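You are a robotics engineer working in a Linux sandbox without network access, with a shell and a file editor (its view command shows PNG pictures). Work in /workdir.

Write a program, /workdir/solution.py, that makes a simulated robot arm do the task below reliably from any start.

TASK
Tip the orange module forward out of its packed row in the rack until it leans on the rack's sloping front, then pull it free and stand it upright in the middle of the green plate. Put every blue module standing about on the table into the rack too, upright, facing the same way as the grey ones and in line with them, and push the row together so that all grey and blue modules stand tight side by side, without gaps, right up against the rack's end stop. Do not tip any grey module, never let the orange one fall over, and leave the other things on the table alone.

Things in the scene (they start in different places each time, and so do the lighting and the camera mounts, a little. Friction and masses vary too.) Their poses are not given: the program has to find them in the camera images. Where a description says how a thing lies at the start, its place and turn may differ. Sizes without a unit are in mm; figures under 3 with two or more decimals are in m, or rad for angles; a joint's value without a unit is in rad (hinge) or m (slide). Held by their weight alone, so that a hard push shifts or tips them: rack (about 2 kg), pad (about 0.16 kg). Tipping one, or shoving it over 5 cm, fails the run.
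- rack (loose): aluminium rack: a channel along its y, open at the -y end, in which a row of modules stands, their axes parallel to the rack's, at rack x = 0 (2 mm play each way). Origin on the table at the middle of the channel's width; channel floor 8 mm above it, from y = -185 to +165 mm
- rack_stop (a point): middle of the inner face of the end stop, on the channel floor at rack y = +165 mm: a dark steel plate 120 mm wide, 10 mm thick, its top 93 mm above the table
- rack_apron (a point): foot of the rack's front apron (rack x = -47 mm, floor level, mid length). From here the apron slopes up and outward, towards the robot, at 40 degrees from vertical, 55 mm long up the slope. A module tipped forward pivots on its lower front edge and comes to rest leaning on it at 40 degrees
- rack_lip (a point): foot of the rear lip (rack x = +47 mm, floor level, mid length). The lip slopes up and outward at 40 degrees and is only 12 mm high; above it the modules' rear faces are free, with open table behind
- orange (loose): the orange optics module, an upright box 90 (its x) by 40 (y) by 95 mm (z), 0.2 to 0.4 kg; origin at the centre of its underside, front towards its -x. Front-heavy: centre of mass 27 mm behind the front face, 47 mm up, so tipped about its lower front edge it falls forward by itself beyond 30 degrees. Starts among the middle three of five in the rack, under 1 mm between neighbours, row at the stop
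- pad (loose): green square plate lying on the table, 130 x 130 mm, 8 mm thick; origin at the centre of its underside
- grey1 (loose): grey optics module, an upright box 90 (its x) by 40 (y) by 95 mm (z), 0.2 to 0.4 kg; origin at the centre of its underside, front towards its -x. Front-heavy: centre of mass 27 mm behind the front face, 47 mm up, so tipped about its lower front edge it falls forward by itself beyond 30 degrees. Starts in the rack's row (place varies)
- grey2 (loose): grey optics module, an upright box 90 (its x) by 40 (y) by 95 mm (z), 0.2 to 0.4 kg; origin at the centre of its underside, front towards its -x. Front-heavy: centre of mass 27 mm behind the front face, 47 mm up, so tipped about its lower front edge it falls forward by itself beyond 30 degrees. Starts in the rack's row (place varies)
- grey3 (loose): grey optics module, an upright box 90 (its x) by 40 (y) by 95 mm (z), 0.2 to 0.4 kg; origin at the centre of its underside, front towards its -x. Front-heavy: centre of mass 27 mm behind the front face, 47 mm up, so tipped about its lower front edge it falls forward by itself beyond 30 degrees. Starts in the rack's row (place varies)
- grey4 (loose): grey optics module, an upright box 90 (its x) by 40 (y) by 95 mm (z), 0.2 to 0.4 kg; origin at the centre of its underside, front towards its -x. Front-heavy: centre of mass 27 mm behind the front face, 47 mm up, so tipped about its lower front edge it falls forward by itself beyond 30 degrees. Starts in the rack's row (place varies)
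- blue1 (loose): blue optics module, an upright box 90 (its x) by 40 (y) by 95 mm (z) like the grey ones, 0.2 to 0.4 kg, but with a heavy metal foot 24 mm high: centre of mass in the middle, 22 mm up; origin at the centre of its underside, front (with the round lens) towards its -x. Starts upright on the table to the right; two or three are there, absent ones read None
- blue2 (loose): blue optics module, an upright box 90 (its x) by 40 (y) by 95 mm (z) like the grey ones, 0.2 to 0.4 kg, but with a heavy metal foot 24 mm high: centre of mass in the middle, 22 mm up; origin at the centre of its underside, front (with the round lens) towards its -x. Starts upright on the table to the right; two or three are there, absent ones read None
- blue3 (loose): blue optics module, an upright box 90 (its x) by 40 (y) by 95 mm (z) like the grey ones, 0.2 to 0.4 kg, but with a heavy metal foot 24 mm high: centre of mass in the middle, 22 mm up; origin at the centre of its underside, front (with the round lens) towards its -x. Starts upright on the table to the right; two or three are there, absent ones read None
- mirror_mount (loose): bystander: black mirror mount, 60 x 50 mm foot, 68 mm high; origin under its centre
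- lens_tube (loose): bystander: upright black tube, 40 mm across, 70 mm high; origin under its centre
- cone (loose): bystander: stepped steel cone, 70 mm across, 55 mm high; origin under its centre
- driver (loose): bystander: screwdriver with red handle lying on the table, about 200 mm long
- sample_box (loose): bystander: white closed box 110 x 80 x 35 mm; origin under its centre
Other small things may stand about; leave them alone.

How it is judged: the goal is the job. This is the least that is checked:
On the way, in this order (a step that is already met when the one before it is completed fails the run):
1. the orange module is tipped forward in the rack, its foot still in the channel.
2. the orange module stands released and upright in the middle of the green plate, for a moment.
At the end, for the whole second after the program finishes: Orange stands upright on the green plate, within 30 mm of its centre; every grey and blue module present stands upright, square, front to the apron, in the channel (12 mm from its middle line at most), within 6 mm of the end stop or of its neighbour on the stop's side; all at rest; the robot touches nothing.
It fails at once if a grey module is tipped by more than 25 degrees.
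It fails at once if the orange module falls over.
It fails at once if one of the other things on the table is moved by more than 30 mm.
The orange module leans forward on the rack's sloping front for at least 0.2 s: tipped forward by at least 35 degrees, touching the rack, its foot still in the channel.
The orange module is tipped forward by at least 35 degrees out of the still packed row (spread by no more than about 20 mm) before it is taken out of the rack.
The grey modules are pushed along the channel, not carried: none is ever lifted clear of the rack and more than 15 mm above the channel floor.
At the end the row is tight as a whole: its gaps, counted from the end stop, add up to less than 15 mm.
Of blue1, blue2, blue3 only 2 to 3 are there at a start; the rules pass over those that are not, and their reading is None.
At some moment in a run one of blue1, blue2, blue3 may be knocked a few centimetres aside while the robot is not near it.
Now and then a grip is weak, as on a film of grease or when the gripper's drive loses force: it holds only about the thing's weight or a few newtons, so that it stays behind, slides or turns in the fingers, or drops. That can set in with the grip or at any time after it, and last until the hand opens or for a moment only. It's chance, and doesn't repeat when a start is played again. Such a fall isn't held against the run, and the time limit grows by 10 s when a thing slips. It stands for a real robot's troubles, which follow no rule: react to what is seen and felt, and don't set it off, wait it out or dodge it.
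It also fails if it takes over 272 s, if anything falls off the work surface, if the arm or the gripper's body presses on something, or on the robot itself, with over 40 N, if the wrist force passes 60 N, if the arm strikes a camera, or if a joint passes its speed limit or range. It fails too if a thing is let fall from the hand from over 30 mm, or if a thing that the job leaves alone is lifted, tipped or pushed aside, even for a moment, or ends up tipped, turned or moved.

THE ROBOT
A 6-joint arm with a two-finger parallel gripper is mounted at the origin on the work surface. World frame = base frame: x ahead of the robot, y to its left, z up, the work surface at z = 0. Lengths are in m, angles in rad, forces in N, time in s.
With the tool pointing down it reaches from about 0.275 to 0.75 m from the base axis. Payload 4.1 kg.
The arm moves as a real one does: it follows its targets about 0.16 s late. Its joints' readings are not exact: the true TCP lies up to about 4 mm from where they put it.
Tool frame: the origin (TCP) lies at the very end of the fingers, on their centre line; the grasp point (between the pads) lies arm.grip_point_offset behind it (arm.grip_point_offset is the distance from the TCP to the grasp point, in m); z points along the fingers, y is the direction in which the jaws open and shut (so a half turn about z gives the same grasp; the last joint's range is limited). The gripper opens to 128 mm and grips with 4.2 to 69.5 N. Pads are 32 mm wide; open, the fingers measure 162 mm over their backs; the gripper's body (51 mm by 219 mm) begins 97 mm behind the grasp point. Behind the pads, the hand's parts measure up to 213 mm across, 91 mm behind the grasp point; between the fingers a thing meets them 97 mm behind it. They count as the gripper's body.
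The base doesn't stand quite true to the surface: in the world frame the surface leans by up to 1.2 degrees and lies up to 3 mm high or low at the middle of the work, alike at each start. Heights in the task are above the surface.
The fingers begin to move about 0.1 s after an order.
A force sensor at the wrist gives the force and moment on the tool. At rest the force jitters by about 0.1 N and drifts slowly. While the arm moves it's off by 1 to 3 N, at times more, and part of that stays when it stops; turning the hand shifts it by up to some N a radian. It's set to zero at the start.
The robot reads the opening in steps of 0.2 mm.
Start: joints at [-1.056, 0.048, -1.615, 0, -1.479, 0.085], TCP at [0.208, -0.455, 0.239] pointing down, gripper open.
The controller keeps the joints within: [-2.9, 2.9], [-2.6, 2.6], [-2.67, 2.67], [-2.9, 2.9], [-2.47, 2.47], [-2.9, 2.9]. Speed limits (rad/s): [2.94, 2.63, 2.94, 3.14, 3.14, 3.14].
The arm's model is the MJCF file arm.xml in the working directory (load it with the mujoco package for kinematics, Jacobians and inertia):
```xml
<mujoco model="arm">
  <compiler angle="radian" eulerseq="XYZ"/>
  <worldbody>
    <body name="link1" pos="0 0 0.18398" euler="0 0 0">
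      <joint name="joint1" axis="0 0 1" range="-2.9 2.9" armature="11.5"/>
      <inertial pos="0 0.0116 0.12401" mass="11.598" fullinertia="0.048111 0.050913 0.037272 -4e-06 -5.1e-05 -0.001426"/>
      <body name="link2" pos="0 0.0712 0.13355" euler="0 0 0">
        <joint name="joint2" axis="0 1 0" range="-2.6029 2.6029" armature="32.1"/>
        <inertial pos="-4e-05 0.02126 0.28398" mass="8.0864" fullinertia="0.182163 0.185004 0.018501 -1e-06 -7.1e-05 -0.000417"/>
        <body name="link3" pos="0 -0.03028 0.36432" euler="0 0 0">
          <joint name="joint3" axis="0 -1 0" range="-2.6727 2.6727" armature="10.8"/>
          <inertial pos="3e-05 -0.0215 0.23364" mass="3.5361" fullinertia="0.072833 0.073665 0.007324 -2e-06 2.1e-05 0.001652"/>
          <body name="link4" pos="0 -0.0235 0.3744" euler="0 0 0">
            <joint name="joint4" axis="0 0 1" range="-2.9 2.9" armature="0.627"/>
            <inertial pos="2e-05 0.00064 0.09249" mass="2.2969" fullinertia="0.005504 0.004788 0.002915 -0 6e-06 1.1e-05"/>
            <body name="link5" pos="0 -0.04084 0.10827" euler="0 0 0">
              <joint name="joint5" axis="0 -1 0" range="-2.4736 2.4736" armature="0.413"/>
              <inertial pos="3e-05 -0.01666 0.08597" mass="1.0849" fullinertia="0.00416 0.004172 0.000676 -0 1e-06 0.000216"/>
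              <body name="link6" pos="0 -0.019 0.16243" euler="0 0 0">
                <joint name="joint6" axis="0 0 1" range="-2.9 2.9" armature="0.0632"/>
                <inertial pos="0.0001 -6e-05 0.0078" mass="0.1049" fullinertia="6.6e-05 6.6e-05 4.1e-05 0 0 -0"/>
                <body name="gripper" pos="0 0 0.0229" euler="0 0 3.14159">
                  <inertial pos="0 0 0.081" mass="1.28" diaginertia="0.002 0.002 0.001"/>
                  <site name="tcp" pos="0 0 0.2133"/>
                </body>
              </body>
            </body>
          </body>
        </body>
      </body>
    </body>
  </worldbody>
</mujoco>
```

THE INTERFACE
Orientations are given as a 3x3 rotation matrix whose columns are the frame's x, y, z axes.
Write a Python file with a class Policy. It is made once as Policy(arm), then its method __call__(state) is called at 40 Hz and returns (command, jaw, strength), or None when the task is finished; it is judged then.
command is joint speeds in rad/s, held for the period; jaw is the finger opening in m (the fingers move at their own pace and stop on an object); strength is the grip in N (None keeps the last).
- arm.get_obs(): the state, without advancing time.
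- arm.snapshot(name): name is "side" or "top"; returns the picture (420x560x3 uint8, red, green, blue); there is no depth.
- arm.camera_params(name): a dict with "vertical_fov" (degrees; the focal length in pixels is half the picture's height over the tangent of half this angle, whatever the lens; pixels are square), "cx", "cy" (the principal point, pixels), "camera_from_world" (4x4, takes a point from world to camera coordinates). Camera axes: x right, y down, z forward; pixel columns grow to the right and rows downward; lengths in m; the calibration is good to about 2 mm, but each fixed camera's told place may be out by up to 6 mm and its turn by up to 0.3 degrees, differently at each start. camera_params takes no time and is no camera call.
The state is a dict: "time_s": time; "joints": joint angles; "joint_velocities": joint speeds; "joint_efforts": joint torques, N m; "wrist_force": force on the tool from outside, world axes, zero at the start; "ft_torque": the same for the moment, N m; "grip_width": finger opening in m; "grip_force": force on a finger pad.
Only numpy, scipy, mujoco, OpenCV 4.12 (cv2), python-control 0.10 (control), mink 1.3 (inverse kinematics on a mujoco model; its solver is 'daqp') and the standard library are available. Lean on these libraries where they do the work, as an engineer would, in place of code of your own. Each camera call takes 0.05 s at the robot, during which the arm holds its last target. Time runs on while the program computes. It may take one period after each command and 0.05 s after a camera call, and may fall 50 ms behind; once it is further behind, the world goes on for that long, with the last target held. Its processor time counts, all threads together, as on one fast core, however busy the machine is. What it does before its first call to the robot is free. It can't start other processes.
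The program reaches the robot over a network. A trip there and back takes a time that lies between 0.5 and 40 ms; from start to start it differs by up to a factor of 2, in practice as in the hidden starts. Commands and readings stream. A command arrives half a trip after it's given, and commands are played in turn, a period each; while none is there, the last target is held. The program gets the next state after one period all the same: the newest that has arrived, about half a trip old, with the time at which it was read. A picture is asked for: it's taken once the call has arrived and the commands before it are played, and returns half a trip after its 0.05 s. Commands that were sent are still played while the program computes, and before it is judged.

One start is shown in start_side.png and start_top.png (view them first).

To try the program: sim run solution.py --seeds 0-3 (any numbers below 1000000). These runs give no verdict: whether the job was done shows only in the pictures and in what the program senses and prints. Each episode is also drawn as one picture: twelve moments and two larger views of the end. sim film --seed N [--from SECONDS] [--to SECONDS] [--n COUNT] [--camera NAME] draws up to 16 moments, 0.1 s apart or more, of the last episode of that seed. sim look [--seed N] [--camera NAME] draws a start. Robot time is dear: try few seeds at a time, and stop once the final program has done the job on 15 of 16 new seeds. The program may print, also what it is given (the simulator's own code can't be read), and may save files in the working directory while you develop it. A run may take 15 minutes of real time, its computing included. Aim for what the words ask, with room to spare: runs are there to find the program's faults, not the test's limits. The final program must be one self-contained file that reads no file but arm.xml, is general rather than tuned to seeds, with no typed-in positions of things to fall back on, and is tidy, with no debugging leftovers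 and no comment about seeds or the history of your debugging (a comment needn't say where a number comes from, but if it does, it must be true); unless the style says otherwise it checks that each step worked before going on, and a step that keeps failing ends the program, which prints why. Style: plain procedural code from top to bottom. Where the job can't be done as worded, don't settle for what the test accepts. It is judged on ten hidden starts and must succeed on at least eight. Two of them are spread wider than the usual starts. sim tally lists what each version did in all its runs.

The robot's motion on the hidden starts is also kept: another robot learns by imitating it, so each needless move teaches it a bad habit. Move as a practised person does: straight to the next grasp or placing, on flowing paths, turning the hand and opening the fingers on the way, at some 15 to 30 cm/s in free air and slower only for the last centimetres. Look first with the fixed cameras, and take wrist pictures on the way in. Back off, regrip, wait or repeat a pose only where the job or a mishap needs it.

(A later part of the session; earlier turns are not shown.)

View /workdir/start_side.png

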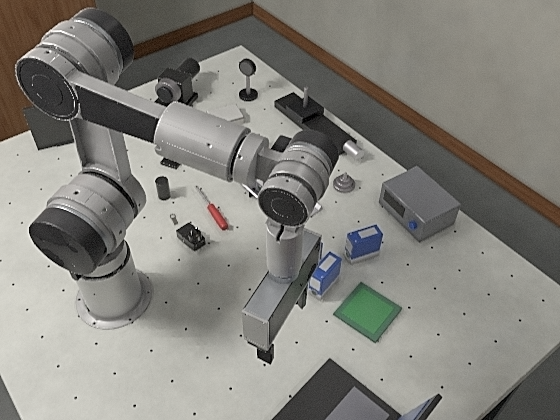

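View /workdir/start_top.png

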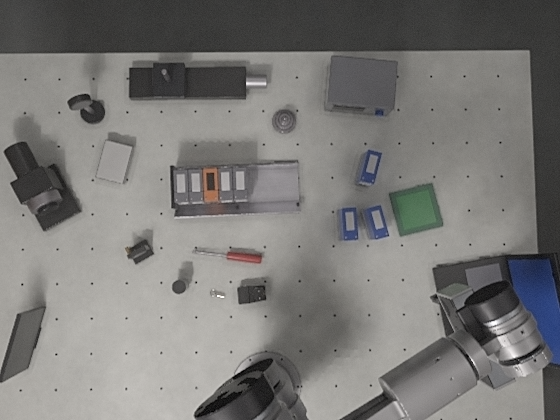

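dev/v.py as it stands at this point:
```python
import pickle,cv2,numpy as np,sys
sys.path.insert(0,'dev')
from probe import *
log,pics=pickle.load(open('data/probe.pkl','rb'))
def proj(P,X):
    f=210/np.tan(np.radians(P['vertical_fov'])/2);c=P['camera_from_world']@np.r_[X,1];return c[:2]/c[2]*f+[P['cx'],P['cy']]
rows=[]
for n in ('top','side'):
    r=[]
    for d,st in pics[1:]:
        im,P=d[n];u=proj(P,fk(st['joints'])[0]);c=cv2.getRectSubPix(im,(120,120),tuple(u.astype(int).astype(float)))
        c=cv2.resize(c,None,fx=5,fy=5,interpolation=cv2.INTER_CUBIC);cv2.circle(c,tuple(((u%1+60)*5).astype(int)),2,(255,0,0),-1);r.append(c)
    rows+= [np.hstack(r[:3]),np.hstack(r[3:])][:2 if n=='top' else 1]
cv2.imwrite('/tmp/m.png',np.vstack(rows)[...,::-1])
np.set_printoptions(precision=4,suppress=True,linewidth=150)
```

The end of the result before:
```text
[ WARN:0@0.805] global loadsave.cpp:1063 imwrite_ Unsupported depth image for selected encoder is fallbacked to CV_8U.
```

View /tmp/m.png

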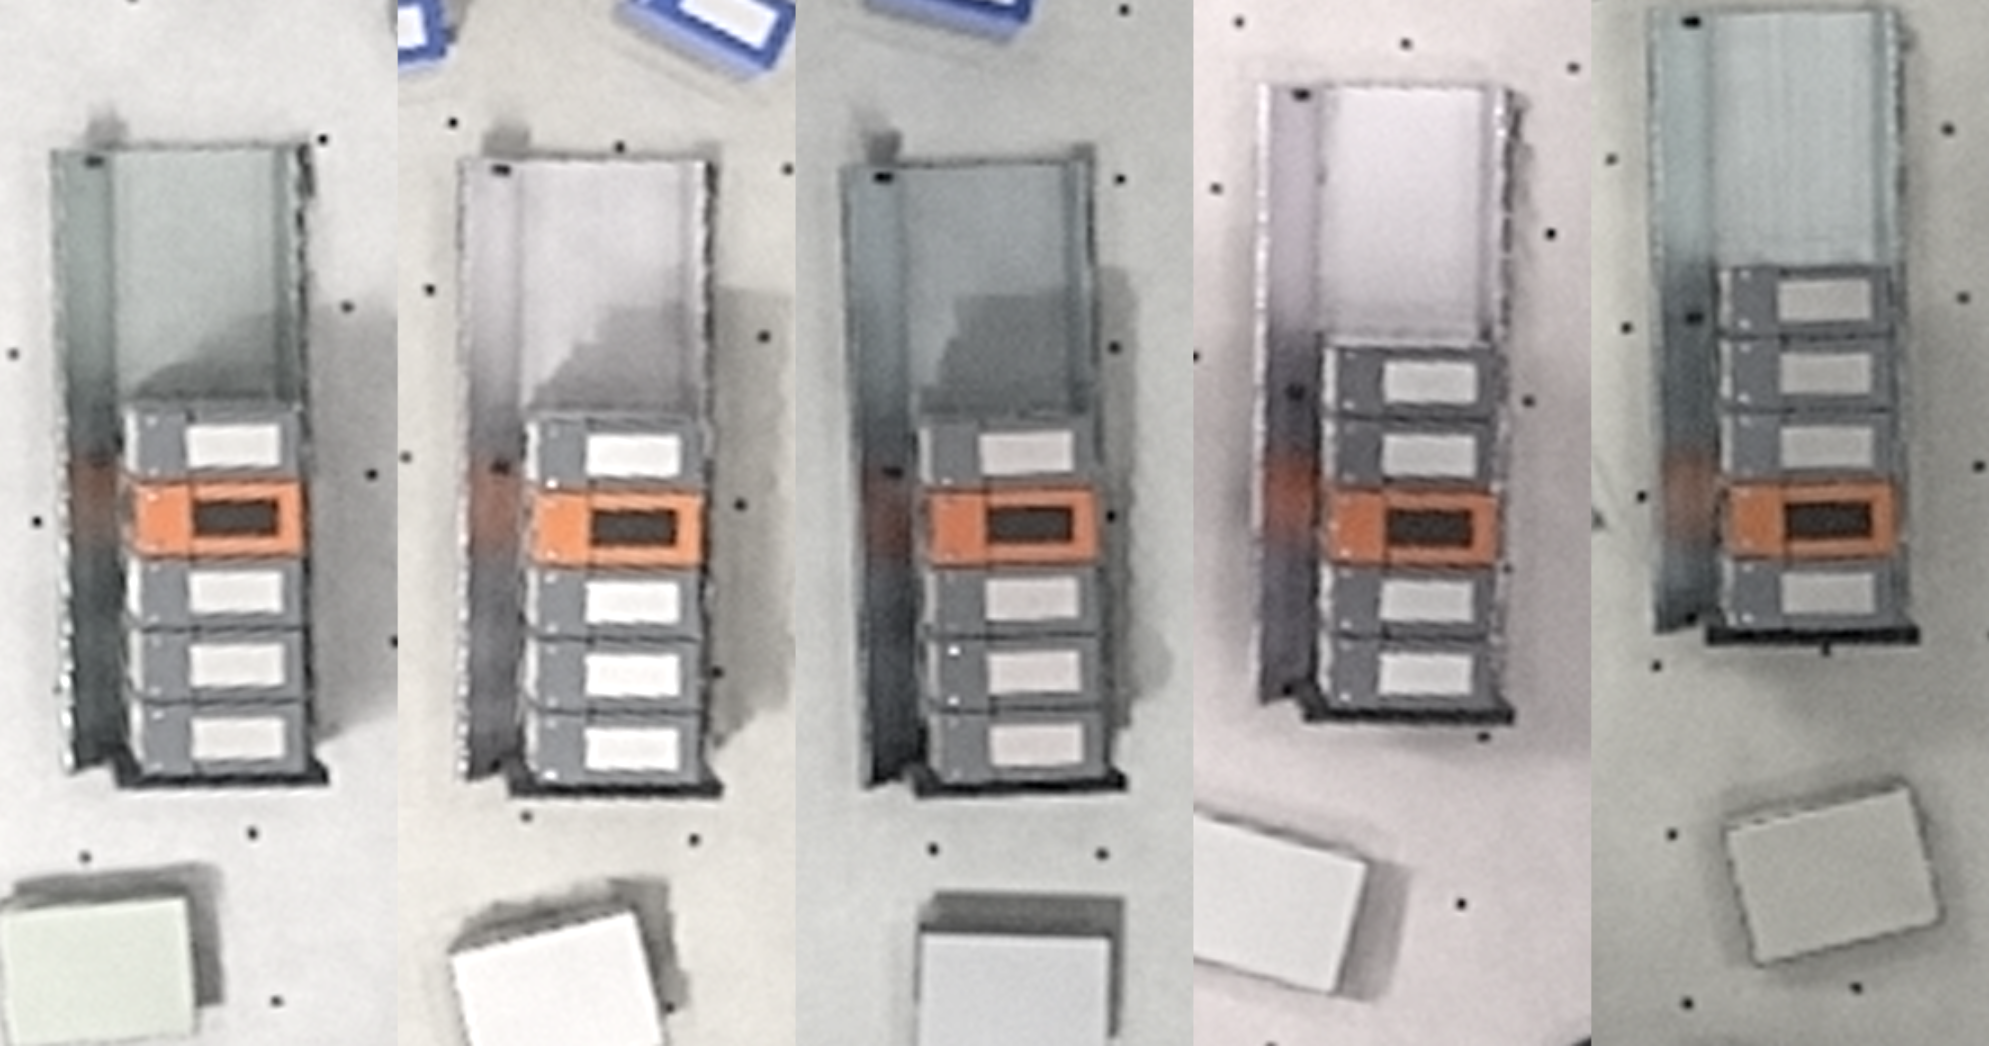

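```bash
cd /workdir; cat > dev/a_head.py <<'E'
"""Take the orange module out of the rack, stand it on the plate, and fill the row with the blue ones.

All places are in the table frame (the base frame levelled to the work surface), in m and rad.
A thing's pose is (x, y, yaw). A hand pose is (x, y, z, yaw, tilt): at yaw 0 the jaws open along y,
and tilt swings the fingertips about the jaw axis towards the hand's +x.
Steps that take time are generators, which yield one joint target per control period.
"""
from types import SimpleNamespace

import cv2
import mujoco
import numpy as np
from scipy.ndimage import map_coordinates
from scipy.optimize import least_squares
from scipy.spatial.transform import Rotation
from scipy.special import expit

cv2.setNumThreads(1)

DT = 0.025
LENGTH, WIDTH, HEIGHT = 0.090, 0.040, 0.095     # of a module
LABEL_X = 0.0085                                # centre of the label on a module's top
FLOOR = 0.008                                   # height of the channel floor, and of the plate
CHANNEL_HALF, STOP_Y, OPEN_Y = 0.047, 0.165, -0.185
APRON_X, APRON_TOP, LEAN = -0.088, 0.053, np.radians(40)
PAD_HALF, FINGER = 0.016, 0.017                 # half a finger's width, and its thickness

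# How the base stands to the work surface, surveyed with the cameras; the same at every start.
WORLD_FROM_TABLE = np.eye(4)
WORLD_FROM_TABLE[:3, :3] = Rotation.from_rotvec([0.006, -0.0046, 0]).as_matrix()
WORLD_FROM_TABLE[2, 3] = -0.004

MODEL = mujoco.MjModel.from_xml_path("arm.xml")
DATA = mujoco.MjData(MODEL)


class Failure(Exception):
    """The job cannot go on; the message says why."""


# ---------------------------------------------------------------- geometry

def wrap(angle):
    return (angle + np.pi) % (2 * np.pi) - np.pi


def turn(yaw):
    c, s = np.cos(yaw), np.sin(yaw)
    return np.array([[c, -s], [s, c]])


def to_table(pose, local):
    return np.asarray(local) @ turn(pose[2]).T + pose[:2]


def to_local(pose, point):
    return (np.asarray(point) - pose[:2]) @ turn(pose[2])


def at_height(points, z):
    return np.concatenate([points, np.full(np.shape(points)[:-1] + (1,), z)], -1)


def hand_rotation(yaw, tilt):
    return Rotation.from_euler("ZY", [yaw, -tilt]).as_matrix() @ np.diag([1.0, -1.0, -1.0])


def forward(q):
    """TCP position and rotation in the table frame."""
    DATA.qpos[:] = q
    mujoco.mj_kinematics(MODEL, DATA)
    level = WORLD_FROM_TABLE[:3, :3].T
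    return level @ (DATA.site_xpos[0] - WORLD_FROM_TABLE[:3, 3]), level @ DATA.site_xmat[0].reshape(3, 3)


def inverse(q, hand, steps=3):
    """Joint angles near q for a hand pose (Newton steps)."""
    q, goal, jacobian = q.copy(), hand_rotation(*hand[3:]), np.zeros((6, 6))
    for _ in range(steps):
        position, rotation = forward(q)
        mujoco.mj_comPos(MODEL, DATA)
        mujoco.mj_jacSite(MODEL, DATA, jacobian[:3], jacobian[3:], 0)
        error = np.array([hand[:3] - position, Rotation.from_matrix(goal @ rotation.T).as_rotvec()])
        error = (error @ WORLD_FROM_TABLE[:3, :3].T).ravel()
        step = np.linalg.solve(jacobian.T @ jacobian + 1e-6 * np.eye(6), jacobian.T @ error)
        q += step / max(1.0, np.abs(step).max() / 0.5)
    return q


E
cat > dev/b_vision.py <<'E'
# ---------------------------------------------------------------- vision

def make_view(picture, params, shift):
    """A picture with its camera; shift is what must be added to places as this camera was told them."""
    to_camera = np.asarray(params["camera_from_world"]) @ WORLD_FROM_TABLE
    rotation = to_camera[:3, :3]
    return SimpleNamespace(
        rgb=picture, grey=cv2.cvtColor(picture, cv2.COLOR_RGB2GRAY).astype(np.float32),
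        rotation=rotation, eye=-rotation.T @ to_camera[:3, 3] + [*shift, 0],
        focal=picture.shape[0] / 2 / np.tan(np.radians(params["vertical_fov"]) / 2),
        centre=np.array([params["cx"], params["cy"]]), hidden=np.zeros(picture.shape[:2], np.uint8))


def project(view, points):
    seen = (points - view.eye) @ view.rotation.T
    return seen[..., :2] / seen[..., 2:] * view.focal + view.centre


def back_project(view, pixels, z):
    rays = at_height((pixels - view.centre) / view.focal, 1.0) @ view.rotation
    return (view.eye + rays * ((z - view.eye[2]) / rays[..., 2:]))[..., :2]


def colour_mask(view, colour):
    red, green, blue = cv2.split(view.rgb.astype(np.float32))
    lead = {"orange": np.minimum(red - 1.15 * green, 2 * (green - blue)), "green": green - np.maximum(red, blue),
            "blue": blue - np.maximum(red, green)}[colour]
    return lead > 0.2 * view.rgb.max(2) + 4


def colour_blobs(view, colour, z, least, most):
    """The table points under each patch of a colour whose area at height z lies in a range, largest first."""
    count, labels, stats, _ = cv2.connectedComponentsWithStats(colour_mask(view, colour).astype(np.uint8))
    blobs = []
    for index in sorted(range(1, count), key=lambda i: -stats[i, cv2.CC_STAT_AREA]):
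        if stats[index, cv2.CC_STAT_AREA] < 40:
            break
        points = back_project(view, np.argwhere(labels == index)[:, ::-1], z)
        pixel_size = np.linalg.norm([*points.mean(0), z] - view.eye) / view.focal
        if least < len(points) * pixel_size ** 2 < most:
            blobs.append(points)
    return blobs


def top_pattern(local, dark):
    """Brightness pattern of a module's top: a white label, or on the orange one a dark patch."""
    half = (0.024, 0.010) if dark else (0.026, 0.012)
    inside = expit((half - np.abs(local - [LABEL_X, 0])) / 0.0008).prod(-1)
    return -inside if dark else inside


def fit_top(view, pose, z, dark=False):
    """Refine a module's pose from its top at height z. Returns the pose and the match, at best 1."""
    pose = np.array(pose, float)
    middle = np.round(project(view, np.array([*pose[:2], z]))).astype(int)
    pixels = np.mgrid[-28:29, -28:29].reshape(2, -1).T + middle
    pixels = pixels[((pixels >= 0) & (pixels < view.grey.shape[::-1])).all(1)]
    points = back_project(view, pixels, z)
    values = view.grey[pixels[:, 1], pixels[:, 0]]
    visible = view.hidden[pixels[:, 1], pixels[:, 0]] == 0
    for _ in range(2):
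        face = (np.abs(to_local(pose, points) - [0.004, 0]) < [0.038, 0.017]).all(1)
        use = face & visible
        if use.sum() < max(60, 0.45 * face.sum()):
            return pose, 0.0
        seen, where = values[use] - values[use].mean(), points[use]
        seen /= np.linalg.norm(seen) + 1e-6

        def misfit(guess):
            pattern = top_pattern(to_local(guess, where), dark)
            pattern -= pattern.mean()
            return pattern / (np.linalg.norm(pattern) + 1e-6) - seen

        fit = least_squares(misfit, pose, x_scale=[0.001, 0.001, 0.04], method="lm", max_nfev=24, ftol=1e-3)
        pose = fit.x
    return pose, 1 - fit.cost


def search_tops(view, centre, radius, z, dark=False):
    """Poses of the module tops within a radius of a point, whichever way they are turned, best match first."""
    cell = 0.0025
    reach = int((radius + 0.05) / cell)
    grid = np.moveaxis(np.mgrid[-reach:reach + 1, -reach:reach + 1], 0, -1) * cell
    pixels = project(view, at_height(grid + centre, z)).astype(np.float32)
    flat = cv2.remap(view.grey, pixels[..., 0], pixels[..., 1], cv2.INTER_LINEAR)
    pattern = top_pattern(np.moveaxis(np.mgrid[-16:17, -7:8], 0, -1) * cell, dark).astype(np.float32)
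    guesses = []
    for yaw in np.radians(np.arange(-180, 180, 15)):
        spin = cv2.getRotationMatrix2D((reach, reach), -np.degrees(yaw), 1)
        turned = cv2.warpAffine(flat, spin, flat.shape, borderMode=cv2.BORDER_REPLICATE)
        match = cv2.matchTemplate(turned, pattern, cv2.TM_CCOEFF_NORMED)
        for peak in np.argwhere((match > 0.6) & (match == cv2.dilate(match, np.ones((9, 9))))):
            offset = turn(yaw) @ (peak + [16 - reach, 7 - reach]) * cell
            if np.linalg.norm(offset) < radius:
                guesses.append((match[tuple(peak)], np.array([*(centre + offset), yaw])))
    tried, poses = [], []
    for _, guess in sorted(guesses, key=lambda g: -g[0]):
        if len(tried) < 6 and all(np.linalg.norm(guess[:2] - other[:2]) > 0.032 for other in tried):
            tried.append(guess)
            pose, match = fit_top(view, guess, z, dark)
            if match > 0.85:
                poses.append(pose)
    return poses


def colour_share(view, mask, pose, z):
    """How much of the bare front part of a module's top has the mask's colour."""
    local = np.mgrid[-0.038:-0.024:4j, -0.008:0.008:4j].reshape(2, -1).T
    pixels = project(view, at_height(to_table(pose, local), z))
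    return map_coordinates(mask, pixels.T[::-1], order=0).mean()


def find_coloured(view, colour, z):
    """Poses of the upright modules of a colour whose tops are at about height z."""
    mask, poses = colour_mask(view, colour).astype(np.uint8), []
    for points in colour_blobs(view, colour, z, 0.0008, 0.02):
        centre = (points.min(0) + points.max(0)) / 2
        radius = max(0.025, np.linalg.norm(points - centre, axis=1).max() - 0.025)
        for pose in search_tops(view, centre, min(radius, 0.1), z, dark=colour == "orange"):
            is_new = all(np.linalg.norm(pose[:2] - other[:2]) > 0.03 for other in poses)
            if is_new and colour_share(view, mask, pose, z) > 0.6:
                poses.append(pose)
    return poses


def find_plate(view):
    blobs = colour_blobs(view, "green", FLOOR, 0.005, 0.025)
    if not blobs:
        raise Failure("the green plate is not to be seen")
    centre, _, _ = cv2.minAreaRect(blobs[0].astype(np.float32) * 1000)
    return np.array(centre) / 1000


def find_row(view, line, start, end):
    """Poses of the modules with a white label along the y axis of the pose line, from start down to end."""
    cell, z = 0.002, FLOOR + HEIGHT
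    along = np.arange(start + 0.016, end - 0.016, -cell)
    grid = np.stack(np.meshgrid(np.arange(-20, 21) * cell, along), -1)
    pixels = project(view, at_height(to_table(line, grid), z)).astype(np.float32)
    strip = cv2.remap(view.grey, pixels[..., 0], pixels[..., 1], cv2.INTER_LINEAR)
    pattern = top_pattern(grid[:17] - [0, along[8]], False).astype(np.float32)
    match = cv2.matchTemplate(strip, pattern, cv2.TM_CCOEFF_NORMED)
    peaks = np.flatnonzero((match > 0.45) & (match == cv2.dilate(match, np.ones((21, 1)))))
    fits = [fit_top(view, [*to_table(line, [0, along[peak + 8]]), line[2]], z) for peak in peaks]
    return [pose for pose, match in fits if match > 0.85]


def find_rack(view, orange):
    """The rack's pose from the packed row of five, which stands on its middle line against the stop."""
    line = orange.copy()
    for _ in range(2):
        greys = find_row(view, line, 0.135, -0.135)
        if len(greys) < 2:
            break
        row = np.array([pose[:2] for pose in greys + [orange]])
        slope, _ = np.polyfit(row[:, 1], row[:, 0], 1)
        line[2] = -np.arctan(slope)
    if len(greys) != 4:
        raise Failure(f"saw {len(greys)} grey modules beside the orange one, not 4")
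    line[:2] = row.mean(0)
    first = to_local(line, row)[:, 1].max()
    return np.array([*to_table(line, [0, first + WIDTH / 2 + 0.0005 - STOP_Y]), line[2]])


E
cat > dev/tv.py <<'E'
import pickle,glob,time
exec(open('dev/a_head.py').read()+open('dev/b_vision.py').read())
np.set_printoptions(precision=4,suppress=True,linewidth=170)
for f in sorted(glob.glob('data/g*')):
    d=pickle.load(open(f,'rb')); v=make_view(*d['top'],[0,0])
    t=time.time();o=find_coloured(v,'orange',.103);r=find_rack(v,o[0]);t1=time.time();b=find_coloured(v,'blue',.095);t2=time.time()
    row=find_row(v,r,.16,-.18)
    print(len(o),r,find_plate(v),'%.3f %.3f'%(t1-t,t2-t1),'\n  ',np.array([[*to_local(r,p[:2])*1000,np.degrees(p[2]-r[2]),fit_top(v,p,.103,p is o[0])[1]] for p in row+o]).round(2).T.tolist())
    s=make_view(*d['side'],[0,0])
    print('   blue',[(p,round(fit_top(v,p,.095)[1],2)) for p in b],'side',find_coloured(s,'blue',.095))
E
python dev/tv.py
```

```text
Traceback (most recent call last):
  File "/workdir/dev/tv.py", line 6, in <module>
    t=time.time();o=find_coloured(v,'orange',.103);r=find_rack(v,o[0]);t1=time.time();b=find_coloured(v,'blue',.095);t2=time.time()
                                                                 ~^^^
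IndexError: list index out of range
```

```bash
cd /workdir; cat > dev/tc.py <<'E'
import pickle,glob,time
exec(open('dev/a_head.py').read()+open('dev/b_vision.py').read())
np.set_printoptions(precision=3,suppress=True,linewidth=170)
o=[]
for f in sorted(glob.glob('data/g*')):
    d=pickle.load(open(f,'rb')); v=make_view(*d['top'],[0,0])
    h=cv2.cvtColor(v.rgb,cv2.COLOR_RGB2HSV)[130:290,130:450]
    for nm,lo,hi in (('o',3,20),('g',45,80),('b',100,125)):
        m=(h[...,0]>=lo)&(h[...,0]<=hi)&(h[...,1]>60)
        print(nm,m.sum(),np.percentile(h[m],[20,80],axis=0).T.ravel(),end=' ')
    print([len(b) for b in colour_blobs(v,'orange',.1,0,1)], np.median(v.rgb[200:300,100:400],axis=(0,1)))
E
python dev/tc.py
```

```text
o 574 [  9.  10.  82. 116.  69. 156.] g 1555 [ 66.  70.  83. 104.  71.  91.] b 724 [114. 115.  72. 131.  79. 123.] [] [144. 142. 143.]
o 698 [  8.   9.  79. 113.  61. 179.] g 1483 [ 65.  69.  82. 101. 106. 131.] b 967 [113. 113.  79. 120.  98. 127.] [40] [157. 155. 151.]
o 595 [  9.   10.   80.8 121.2  84.  178. ] g 1364 [ 64.  67.  78.  92.  99. 110.] b 657 [112. 113.  78. 117. 107. 134.] [59] [174. 172. 171.]
o 710 [  9.  10.  73. 120.  92. 180.] g 1404 [ 65.  67.  77.  94. 112. 124.] b 1017 [113. 114.  75. 112. 115. 148.] [46] [172. 169. 165.]
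o 587 [  8.    8.   83.  121.8  71.2 147. ] g 1648 [ 66.  71.  82. 107.  84. 103.] b 1202 [113. 114.  78. 126.  87. 117.] [102] [149. 149. 147.]
o 722 [  6.    8.   84.  121.8  68.2 126. ] g 1390 [ 65.  67.  77.  93. 110. 129.] b 578 [113.  114.   78.4 115.6 117.  145. ] [91] [172. 165. 165.]
o 526 [  9.  10.  76. 107.  87. 140.] g 1164 [ 65.  66.  68.  76. 114. 120.] b 491 [114. 115.  69.  91. 106. 129.] [] [154. 152. 153.]
o 509 [  9.  10.  83. 113.  91. 172.] g 1533 [ 66.  70.  81. 101.  96. 124.] b 1107 [113. 114.  80. 129. 108. 139.] [] [159. 156. 155.]
o 651 [  9.  10.  71. 121.  71. 119.] g 1502 [ 66.  69.  81. 101.  97. 126.] b 567 [113.  114.   82.2 114.   78.  103. ] [42] [143. 142. 137.]
o 731 [  7.  10.  74. 118.  82. 174.] g 1334 [ 64.  66.  74.  90. 119. 130.] b 899 [114. 115.  76. 112.  98. 125.] [90] [167. 163. 155.]
o 577 [  7.   8.  73. 107.  86. 153.] g 1341 [65. 68. 79. 95. 80. 89.] b 630 [113. 114.  75. 111.  99. 122.] [53] [154. 150. 147.]
o 752 [  7.    9.   73.2 121.   81.  146. ] g 1485 [ 65.  69.  79.  99.  94. 115.] b 644 [112.  113.   82.  120.  128.6 165. ] [93] [169. 166. 162.]
```

```bash
cd /workdir; python - <<'E'
s=open('dev/b_vision.py').read()
i=s.index('    red, green, blue = cv2.split');j=s.index('def colour_blobs')
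s=s[:i]+'''    low, high = {"orange": (3, 22), "green": (48, 85), "blue": (104, 126)}[colour]
    return cv2.inRange(cv2.cvtColor(view.rgb, cv2.COLOR_RGB2HSV), (low, 50, 35), (high, 255, 255)) // 255


'''+s[j:]
s=s.replace("colour_mask(view, colour).astype(np.uint8)","colour_mask(view, colour)")
open('dev/b_vision.py','w').write(s)
E
python dev/tv.py
```

```text
1 [ 0.5974  0.1039 -0.1143] [ 0.5395 -0.3561] 0.084 0.024 
   [[0.09, 0.0, -0.12, 0.11, -0.08], [144.5, 62.86, 22.47, -18.41, 102.76], [0.18, 0.21, -0.24, 0.19, 0.47], [0.95, 0.95, 0.96, 0.96, 0.97]]
   blue [(array([ 0.404 , -0.2416,  0.0003]), np.float64(0.96)), (array([ 0.6689, -0.2549,  0.0203]), np.float64(0.98))] side [array([ 0.6705, -0.2464,  0.034 ])]
1 [0.5252 0.1303 0.0202] [ 0.5831 -0.3973] 0.060 0.035 
   [[0.01, 0.02, 0.17, 0.23, -0.42], [144.5, 104.42, 63.26, -17.98, 22.67], [0.38, 0.53, 0.29, 0.39, 0.1], [0.95, 0.96, 0.96, 0.97, 0.96]]
   blue [(array([ 0.4837, -0.3212, -0.1398]), np.float64(0.97)), (array([ 0.3929, -0.2047,  0.2237]), np.float64(0.98)), (array([ 0.6034, -0.2202,  0.0956]), np.float64(0.98))] side [array([ 0.6029, -0.2187,  0.0894])]
1 [0.5933 0.189  0.1277] [ 0.5811 -0.3866] 0.035 0.018 
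   [[0.01, -0.06, -0.11, -0.2, 0.36], [144.5, 103.88, 63.25, -17.86, 22.38], [-0.16, -0.11, 0.06, -0.35, 0.15], [0.96, 0.97, 0.96, 0.97, 0.97]]
   blue [(array([ 0.3637, -0.2814, -0.459 ]), np.float64(0.97)), (array([ 0.4557, -0.2173,  0.19  ]), np.float64(0.97))] side []
1 [ 0.619   0.0957 -0.1381] [ 0.6196 -0.362 ] 0.035 0.026 
   [[-0.05, 0.02, -0.13, -0.26, 0.42], [144.5, 103.76, 63.18, -18.24, 22.15], [-0.03, -0.04, -0.04, 0.34, -0.37], [0.97, 0.97, 0.96, 0.97, 0.97]]
   blue [(array([ 0.4559, -0.3424,  0.0959]), np.float64(0.96)), (array([ 0.6355, -0.1793,  0.3246]), np.float64(0.98)), (array([ 0.443 , -0.1348, -0.2904]), np.float64(0.98))] side [array([ 0.4471, -0.345 ,  0.1066]), array([ 0.6252, -0.1822,  0.3297])]
1 [ 0.627   0.0791 -0.0642] [ 0.562  -0.4286] 0.035 0.027 
   [[-0.14, 0.03, 0.18, -0.2, 0.13], [144.5, 103.97, 63.44, -17.46, 22.25], [0.53, 0.03, 0.06, -0.97, 1.0], [0.96, 0.96, 0.97, 0.97, 0.97]]
   blue [(array([ 0.3616, -0.3352,  0.0577]), np.float64(0.97)), (array([ 0.3718, -0.2464, -0.1651]), np.float64(0.97)), (array([ 0.5892, -0.2064,  0.2158]), np.float64(0.98))] side [array([ 0.5927, -0.2029,  0.2254])]
1 [ 0.6162  0.1077 -0.1209] [ 0.5572 -0.4043] 0.035 0.019 
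   [[-0.1, -0.17, -0.02, -0.18, 0.47], [144.5, 103.95, 22.81, -17.56, 63.49], [-0.4, 0.21, 0.21, -0.29, -0.09], [0.96, 0.96, 0.97, 0.97, 0.97]]
   blue [(array([ 0.3731, -0.3893, -0.1663]), np.float64(0.98))] side [array([ 0.3749, -0.3902, -0.1585])]
1 [ 0.5856  0.0714 -0.0276] [ 0.6142 -0.3794] 0.064 0.026 
   [[0.02, 0.06, -0.49, -0.3, 0.71], [144.5, 103.75, 63.4, -17.97, 22.68], [-0.8, 0.72, -0.77, 0.32, -0.46], [0.96, 0.97, 0.95, 0.96, 0.97]]
   blue [(array([ 0.413 , -0.1407, -0.0445]), np.float64(0.97))] side []
1 [ 0.5914  0.0803 -0.0721] [ 0.4863 -0.4391] 0.070 0.056 
   [[0.48, 0.17, 0.01, 0.1, -0.75], [144.5, 63.34, 22.82, -17.72, 103.8], [0.23, 0.14, -0.22, -0.26, -0.35], [0.97, 0.97, 0.96, 0.97, 0.96]]
   blue [(array([ 0.4501, -0.3268, -0.1512]), np.float64(0.97)), (array([ 0.6021, -0.2842, -0.1524]), np.float64(0.98)), (array([ 0.4064, -0.1858, -0.257 ]), np.float64(0.98))] side [array([ 0.5993, -0.2772, -0.1515])]
1 [0.5987 0.1038 0.0759] [ 0.6062 -0.3638] 0.137 0.072 
   [[-0.29, 0.09, 0.15, -0.23, 0.28], [144.5, 63.22, 22.49, -17.72, 104.43], [0.79, -0.07, 0.88, -0.89, -0.75], [0.96, 0.95, 0.95, 0.95, 0.96]]
   blue [(array([ 0.3871, -0.1926, -0.0788]), np.float64(0.97)), (array([ 0.533 , -0.2406,  0.1696]), np.float64(0.98))] side [array([ 0.5297, -0.2472,  0.1809])]
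1 [0.6023 0.1038 0.0754] [ 0.5511 -0.3796] 0.072 0.040 
   [[0.06, -0.01, -0.18, -0.05, 0.19], [144.5, 103.69, 63.25, -18.07, 22.05], [-0.2, 0.23, -0.29, -0.37, 0.12], [0.96, 0.97, 0.96, 0.96, 0.98]]
   blue [(array([ 0.3939, -0.306 , -0.2525]), np.float64(0.97)), (array([ 0.4138, -0.1978,  0.0942]), np.float64(0.98)), (array([ 0.6557, -0.2581, -0.2167]), np.float64(0.98))] side [array([ 0.6412, -0.2527, -0.2111])]
1 [ 0.598   0.0706 -0.1047] [ 0.5484 -0.4422] 0.041 0.024 
   [[-0.36, -0.19, -0.05, -0.03, 0.63], [144.5, 63.09, 22.68, -17.83, 103.59], [-0.02, 0.64, -0.16, 0.12, 0.2], [0.96, 0.96, 0.96, 0.96, 0.97]]
   blue [(array([ 0.5865, -0.2765,  0.0896]), np.float64(0.97)), (array([ 0.3901, -0.1853,  0.0973]), np.float64(0.98))] side [array([ 0.586 , -0.2684,  0.0782])]
1 [ 0.5513  0.1464 -0.1315] [ 0.5746 -0.4223] 0.040 0.022 
   [[-0.06, -0.11, -0.03, -0.09, 0.29], [144.5, 103.94, 22.67, -17.76, 63.72], [-0.02, -0.02, 0.05, -0.21, 0.02], [0.97, 0.97, 0.97, 0.96, 0.97]]
   blue [(array([ 0.3605, -0.2263, -0.1822]), np.float64(0.98)), (array([ 0.5398, -0.2046, -0.4769]), np.float64(0.98))] side [array([ 0.5506, -0.1993, -0.463 ])]
```

```bash
cd /workdir; cat > dev/tc.py <<'E'
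import pickle,glob,time
exec(open('dev/a_head.py').read()+open('dev/b_vision.py').read())
np.set_printoptions(precision=3,suppress=True,linewidth=170)
o=[]
for i in (5,6):
    d=pickle.load(open(sorted(glob.glob('data/g*'))[i],'rb')); v=make_view(*d['top'],[0,0])
    m=colour_mask(v,'blue')
    for p in colour_blobs(v,'blue',.095,0,1):
        c=(p.min(0)+p.max(0))/2;print(len(p),c,[(q,colour_share(v,m,q,.095)) for q in search_tops(v,c,.03,.095)])
    o.append(np.hstack([v.rgb[150:290,300:450],np.dstack([m*255]*3)[150:290,300:450]]))
cv2.imwrite('/tmp/m.png',cv2.resize(np.vstack(o),None,fx=4,fy=4)[...,::-1])
E
python dev/tc.py
```

View /tmp/m.png

```text
3639 [ 0.21  -0.731] []
341 [ 0.376 -0.387] [(array([ 0.373, -0.389, -0.166]), np.float64(1.0))]
318 [ 0.39  -0.212] [(array([ 0.405, -0.208, -2.83 ]), np.float64(0.5))]
42 [ 0.764 -0.323] []
4137 [ 0.216 -0.748] []
304 [ 0.465 -0.279] [(array([ 0.477, -0.272, -2.546]), np.float64(0.5))]
294 [ 0.415 -0.141] [(array([ 0.413, -0.141, -0.044]), np.float64(1.0))]
```

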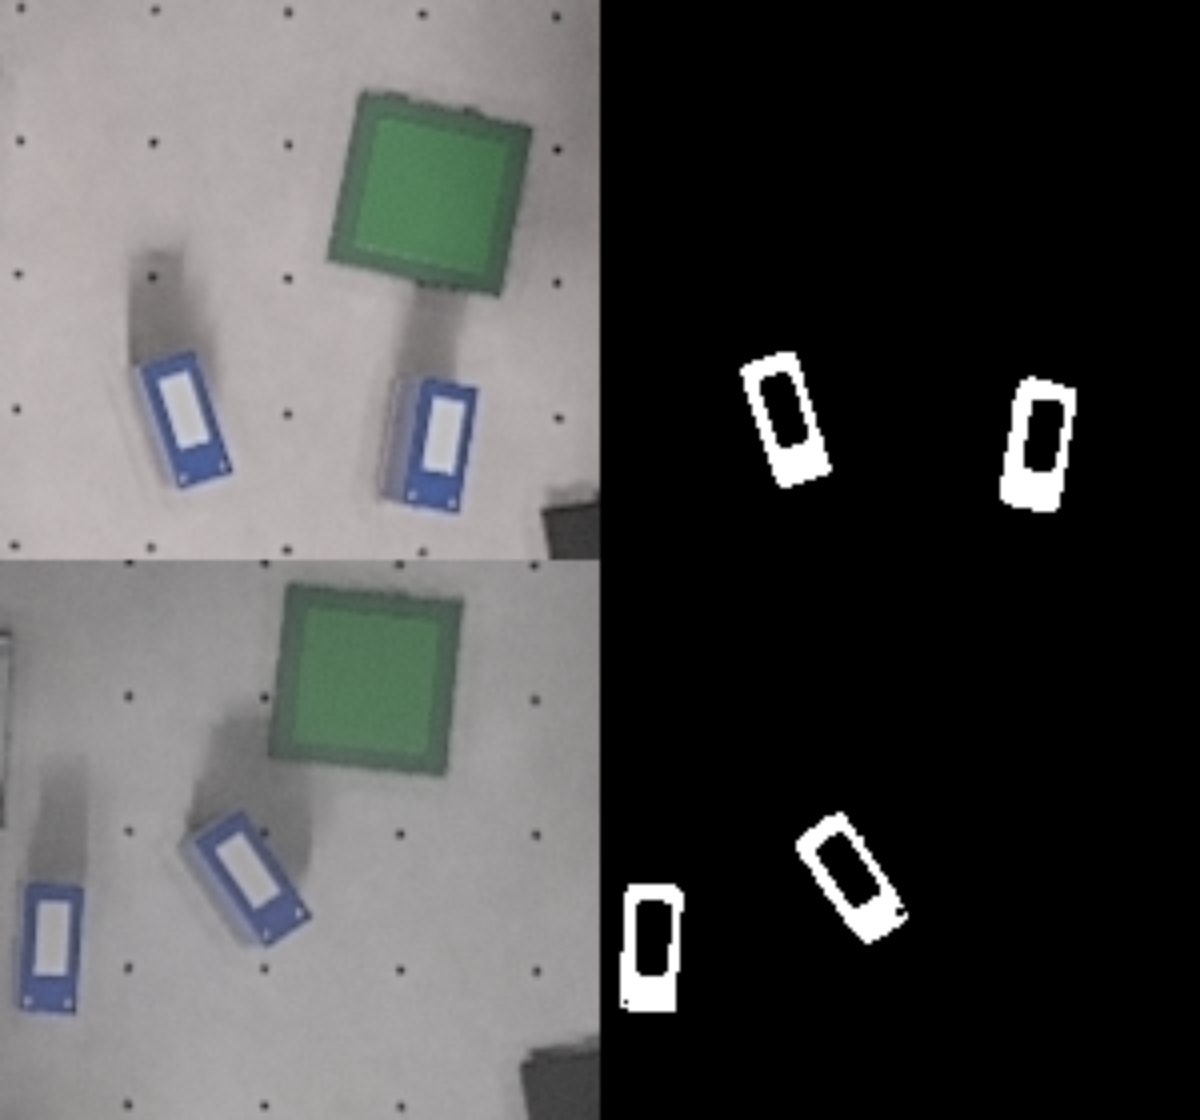

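```bash
cd /workdir; python - <<'E'
s=open('dev/b_vision.py').read()
i=s.index('def search_tops');j=s.index('def find_plate')
s=s[:i]+'''def search_labels(view, centre, radius, z, dark):
    """Rough centres and axes (x, y, yaw) of the labels at height z near a point, best match first."""
    cell = 0.0025
    reach = int((radius + 0.04) / cell)
    grid = np.moveaxis(np.mgrid[-reach:reach + 1, -reach:reach + 1], 0, -1) * cell
    pixels = project(view, at_height(grid + centre, z)).astype(np.float32)
    flat = cv2.remap(view.grey, pixels[..., 0], pixels[..., 1], cv2.INTER_LINEAR)
    pattern = top_pattern(np.moveaxis(np.mgrid[-13:14, -7:8], 0, -1) * cell + [LABEL_X, 0], dark)
    peaks = []
    for yaw in np.radians(np.arange(-90, 90, 12)):
        spin = cv2.getRotationMatrix2D((reach, reach), -np.degrees(yaw), 1)
        turned = cv2.warpAffine(flat, spin, flat.shape, borderMode=cv2.BORDER_REPLICATE)
        match = cv2.matchTemplate(turned, pattern.astype(np.float32), cv2.TM_CCOEFF_NORMED)
        for peak in np.argwhere((match > 0.6) & (match == cv2.dilate(match, np.ones((9, 9))))):
            offset = turn(yaw) @ (peak + [13 - reach, 7 - reach]) * cell
            if np.linalg.norm(offset) < radius:
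                peaks.append((match[tuple(peak)], np.array([*(centre + offset), yaw])))
    labels = []
    for _, label in sorted(peaks, key=lambda peak: -peak[0]):
        if all(np.linalg.norm(label[:2] - other[:2]) > 0.03 for other in labels):
            labels.append(label)
    return labels[:5]


def under_label(label, yaw):
    """The pose of the module that carries a label, given which way it faces."""
    return np.array([*(label[:2] - turn(yaw)[:, 0] * LABEL_X), wrap(yaw)])


def colour_share(view, mask, pose, z):
    """How much of the bare front part of a module's top has the mask's colour."""
    local = np.mgrid[-0.042:-0.024:7j, -0.007:0.007:3j].reshape(2, -1).T
    pixels = project(view, at_height(to_table(pose, local), z))
    return map_coordinates(mask, pixels.T[::-1], order=0).mean()


def find_coloured(view, colour, z):
    """Poses of the upright modules of a colour whose tops are at about height z."""
    mask, dark, poses = colour_mask(view, colour), colour == "orange", []
    for points in colour_blobs(view, colour, z, 0.0008, 0.018):
        centre = (points.min(0) + points.max(0)) / 2
        radius = np.clip(np.linalg.norm(points - centre, axis=1).max() - 0.025, 0.03, 0.1)
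        for label in search_labels(view, centre, radius, z, dark):
            options = []
            for yaw in (label[2], label[2] + np.pi):
                share = colour_share(view, mask, under_label(label, yaw), z)
                if share > 0.6:
                    pose, match = fit_top(view, under_label(label, yaw), z, dark)
                    options.append((share + match, match, pose))
            if options:
                _, match, pose = max(options, key=lambda option: option[0])
                if match > 0.85 and all(np.linalg.norm(pose[:2] - other[:2]) > 0.03 for other in poses):
                    poses.append(pose)
    return poses


'''+s[j:]
open('dev/b_vision.py','w').write(s)
E
python dev/tv.py | grep -v '\[\[' | cut -c1-260
cat > dev/c_motion.py <<'E'
# ---------------------------------------------------------------- motion

def command(robot, hand):
    """One period towards a hand pose."""
    robot.hand = np.array(hand, float)
    yield inverse(robot.q, robot.hand)


def pause(robot, seconds):
    for _ in range(round(seconds / DT)):
        yield robot.q


def trajectory(start, legs, blend):
    """Hand poses, one a period, along legs of (pose, speed); corners and ends are rounded over blend seconds."""
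    poses, times = [start], [0.0]
    for pose, speed in legs:
        change = np.abs(pose - poses[-1])
        times.append(times[-1] + max(np.linalg.norm(change[:3]) / speed, change[3] / 1.3, change[4] / 0.7, 1e-3))
        poses.append(pose)
    window = np.hanning(round(blend / DT) + 2)[1:-1]
    ticks = np.arange(2 - len(window), np.ceil(times[-1] / DT) + len(window)) * DT
    return np.stack([np.convolve(np.interp(ticks, times, column), window / window.sum(), "valid")
                     for column in np.transpose(poses)], 1)


def move(robot, legs, blend=0.4, until=None):
    """Follow the legs. Stops early, and returns True, as soon as until() holds."""
    for hand in trajectory(robot.hand, legs, blend):
        if until and until():
            return True
        yield from command(robot, hand)
    return False


def force(robot):
    return robot.state["wrist_force"]


def tcp(robot):
    return forward(robot.state["joints"])[0]


def look(robot, name):
    picture = robot.arm.snapshot(name)
    return make_view(picture, robot.arm.camera_params(name), robot.shift[name])


E
cat > dev/z_policy.py <<'E'
class Policy:
    def __init__(self, arm):
        self.robot = SimpleNamespace(arm=arm, state=None, q=None, hand=None, jaw=0.128, strength=20.0,
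                                     shift={"top": np.zeros(2), "side": np.zeros(2)})
        self.steps = job(self.robot)

    def __call__(self, state):
        robot = self.robot
        robot.state = state
        if robot.q is None:
            robot.q = np.array(state["joints"], float)
        try:
            target = next(self.steps)
        except StopIteration:
            return None
        except Failure as reason:
            print("Stopped:", reason)
            return None
        speed = (np.clip(target, *JOINT_RANGE) - robot.q) / DT
        speed /= max(1.0, np.abs(speed).max() / TOP_JOINT_SPEED)
        robot.q = robot.q + speed * DT
        return speed, robot.jaw, robot.strength
E
sed -i 's/^DATA = mujoco.MjData(MODEL)/&\nJOINT_RANGE = (MODEL.jnt_range + [0.03, -0.03]).T\nTOP_JOINT_SPEED = 2.0/' dev/a_head.py
cat > dev/debug.py <<'E'


import pickle, time
_P = Policy
class Policy(_P):
    def __init__(self, arm):
        self.log=[]; self.pics=[]
        me=self
        class A:
            def __getattr__(s,k): return getattr(arm,k)
            def snapshot(s,n):
                im=arm.snapshot(n); me.pics.append((n,im,arm.camera_params(n),arm.get_obs(),me.robot.shift[n].copy())); return im
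        super().__init__(A())
    def __call__(self, state):
        try: r=super().__call__(state)
        except Exception:
            import traceback; print(traceback.format_exc()); r=None
        g=self.steps; names=[]
        while g is not None and getattr(g,'gi_frame',None):
            names.append(f'{g.gi_code.co_name}:{g.gi_frame.f_lineno}'); g=g.gi_yieldfrom
        self.log.append((state,self.robot.hand.copy(),self.robot.jaw,self.robot.strength,names))
        if r is None:
            tag='%d'%(abs(self.pics[0][2]['cx']*1e4+self.pics[0][2]['camera_from_world'][0,3]*1e7)%100000)
            pickle.dump((self.log,self.pics),open(f'data/r{tag}.pkl','wb')); print('log',tag)
        return r
np.set_printoptions(precision=4,suppress=True,linewidth=170)
E
cat > dev/d_test.py <<'E'
def tipping_hand(rack, corner):
    """Hand pose that puts the lowest, leading corner of the left finger at a place in the rack's frame."""
    yaw, tilt = rack[2] + np.radians(25), np.radians(20)
    offset = hand_rotation(yaw, tilt) @ [-PAD_HALF, -(0.035 + FINGER), 0]
    return np.array([*(np.array([*to_table(rack, corner[:2]), corner[2]]) - offset), yaw, tilt])

def job(robot):
    position, rotation = forward(robot.q)
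    robot.hand = np.array([*position, np.arctan2(rotation[1, 0], rotation[0, 0]), 0])
    view = look(robot, "top")
    orange = find_coloured(view, "orange", FLOOR + HEIGHT)[0]
    rack = find_rack(view, orange)
    y = to_local(rack, orange[:2])[1]
    robot.jaw = 0.07
    yield from move(robot, [(tipping_hand(rack, [0.07, y + 0.002, 0.135]), 0.3)], 0.6)
    yield from pause(robot, 0.3)
    look(robot, "top"); look(robot, "side")
    yield from pause(robot, 0.1)

E
cat dev/a_head.py dev/b_vision.py dev/c_motion.py dev/d_test.py dev/z_policy.py dev/debug.py > dev/t.py; sim run dev/t.py --seeds 0-7
```

```text
1 [ 0.5974  0.1039 -0.1143] [ 0.5395 -0.3561] 0.107 0.018 
   blue [(array([ 0.404 , -0.2417,  0.0005]), np.float64(0.96)), (array([ 0.6689, -0.2549,  0.0204]), np.float64(0.98))] side [array([ 0.6705, -0.2464,  0.0342])]
1 [0.5252 0.1303 0.0202] [ 0.5831 -0.3973] 0.071 0.030 
   blue [(array([ 0.4837, -0.3212, -0.1398]), np.float64(0.97)), (array([ 0.3929, -0.2047,  0.2238]), np.float64(0.98)), (array([ 0.6034, -0.2202,  0.0957]), np.float64(0.98))] side [array([ 0.484 , -0.3188, -0.132 ]), array([ 0.6029, -0.2187,  0.0894])]
1 [0.5933 0.189  0.1277] [ 0.5811 -0.3866] 0.044 0.024 
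   blue [(array([ 0.3637, -0.2814, -0.459 ]), np.float64(0.97)), (array([ 0.4557, -0.2173,  0.19  ]), np.float64(0.97))] side []
1 [ 0.619   0.0957 -0.1381] [ 0.6196 -0.362 ] 0.050 0.032 
   blue [(array([ 0.4559, -0.3424,  0.0959]), np.float64(0.96)), (array([ 0.6355, -0.1793,  0.3246]), np.float64(0.98)), (array([ 0.443 , -0.1348, -0.2903]), np.float64(0.98))] side [array([ 0.4471, -0.345 ,  0.1064]), array([ 0.6252, -0.1822,  0.3298])]
1 [ 0.627   0.0791 -0.0642] [ 0.562  -0.4286] 0.046 0.030 
   blue [(array([ 0.3616, -0.3352,  0.0577]), np.float64(0.97)), (array([ 0.3718, -0.2464, -0.1651]), np.float64(0.97)), (array([ 0.5892, -0.2064,  0.2159]), np.float64(0.98))] side [array([ 0.5927, -0.2029,  0.2254])]
1 [ 0.6162  0.1077 -0.1209] [ 0.5572 -0.4043] 0.044 0.023 
   blue [(array([ 0.3731, -0.3893, -0.1662]), np.float64(0.98)), (array([ 0.3888, -0.2131,  0.3111]), np.float64(0.98))] side [array([ 0.3749, -0.3902, -0.1582])]
1 [ 0.5856  0.0714 -0.0276] [ 0.6142 -0.3794] 0.047 0.021 
   blue [(array([ 0.4634, -0.2813,  0.596 ]), np.float64(0.97)), (array([ 0.413 , -0.1407, -0.0446]), np.float64(0.97))] side []
1 [ 0.5914  0.0803 -0.0721] [ 0.4863 -0.4391] 0.047 0.029 
   blue [(array([ 0.4501, -0.3268, -0.1512]), np.float64(0.97)), (array([ 0.6021, -0.2842, -0.1524]), np.float64(0.98)), (array([ 0.4064, -0.1858, -0.257 ]), np.float64(0.98))] side [array([ 0.4469, -0.3199, -0.1472]), array([ 0.5993, -0.2772, -0.1512])]
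1 [0.5987 0.1038 0.0759] [ 0.6062 -0.3638] 0.071 0.020 
   blue [(array([ 0.3871, -0.1926, -0.0788]), np.float64(0.97)), (array([ 0.533 , -0.2406,  0.1695]), np.float64(0.98))] side []
1 [0.6023 0.1038 0.0754] [ 0.5511 -0.3796] 0.036 0.022 
   blue [(array([ 0.3939, -0.306 , -0.2525]), np.float64(0.97)), (array([ 0.4138, -0.1978,  0.0942]), np.float64(0.98)), (array([ 0.6557, -0.2581, -0.2167]), np.float64(0.98))] side [array([ 0.6412, -0.2527, -0.2111])]
1 [ 0.598   0.0706 -0.1047] [ 0.5484 -0.4422] 0.033 0.016 
   blue [(array([ 0.5865, -0.2765,  0.0899]), np.float64(0.97)), (array([ 0.3901, -0.1853,  0.0973]), np.float64(0.98))] side [array([ 0.586 , -0.2684,  0.0781])]
1 [ 0.5513  0.1464 -0.1315] [ 0.5746 -0.4223] 0.032 0.016 
   blue [(array([ 0.3605, -0.2263, -0.1821]), np.float64(0.98)), (array([ 0.5398, -0.2046, -0.4769]), np.float64(0.98))] side [array([ 0.5506, -0.1993, -0.463 ])]
seed 0: ran (4.96 s)
  peaks (forces smoothed over 0.04 s; joint_speed as a share of its limit): {'wrist_N': 1.36, 'joint_speed': 0.22}
  printed:
    log 34288
seed 1: ran (5.19 s)
  peaks (forces smoothed over 0.04 s; joint_speed as a share of its limit): {'wrist_N': 1.37, 'joint_speed': 0.24}
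  printed:
    log 64861
seed 2: ran (5.12 s)
  peaks (forces smoothed over 0.04 s; joint_speed as a share of its limit): {'wrist_N': 1.37, 'joint_speed': 0.24}
  printed:
    log 26985
seed 3: ran (4.88 s)
  peaks (forces smoothed over 0.04 s; joint_speed as a share of its limit): {'wrist_N': 1.38, 'joint_speed': 0.23}
  printed:
    log 12563
seed 4: ran (5.07 s)
  peaks (forces smoothed over 0.04 s; joint_speed as a share of its limit): {'wrist_N': 1.37, 'joint_speed': 0.23}
  printed:
    log 20327
seed 5: ran (4.96 s)
  peaks (forces smoothed over 0.04 s; joint_speed as a share of its limit): {'wrist_N': 1.35, 'joint_speed': 0.22}
  printed:
    log 11188
seed 6: ran (4.86 s)
  peaks (forces smoothed over 0.04 s; joint_speed as a share of its limit): {'wrist_N': 1.36, 'joint_speed': 0.22}
  printed:
    log 75358
seed 7: ran (5.08 s)
  peaks (forces smoothed over 0.04 s; joint_speed as a share of its limit): {'wrist_N': 1.37, 'joint_speed': 0.23}
  printed:
    log 66408
seed 0 drawn, picture: /workdir/pics/film_22_0.png
seed 1 drawn, picture: /workdir/pics/film_22_1.png
seed 2 drawn, picture: /workdir/pics/film_22_2.png
seed 3 drawn, picture: /workdir/pics/film_22_3.png
seed 4 drawn, picture: /workdir/pics/film_22_4.png
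seed 5 drawn, picture: /workdir/pics/film_22_5.png
seed 6 drawn, picture: /workdir/pics/film_22_6.png
seed 7 drawn, picture: /workdir/pics/film_22_7.png
8 run
```

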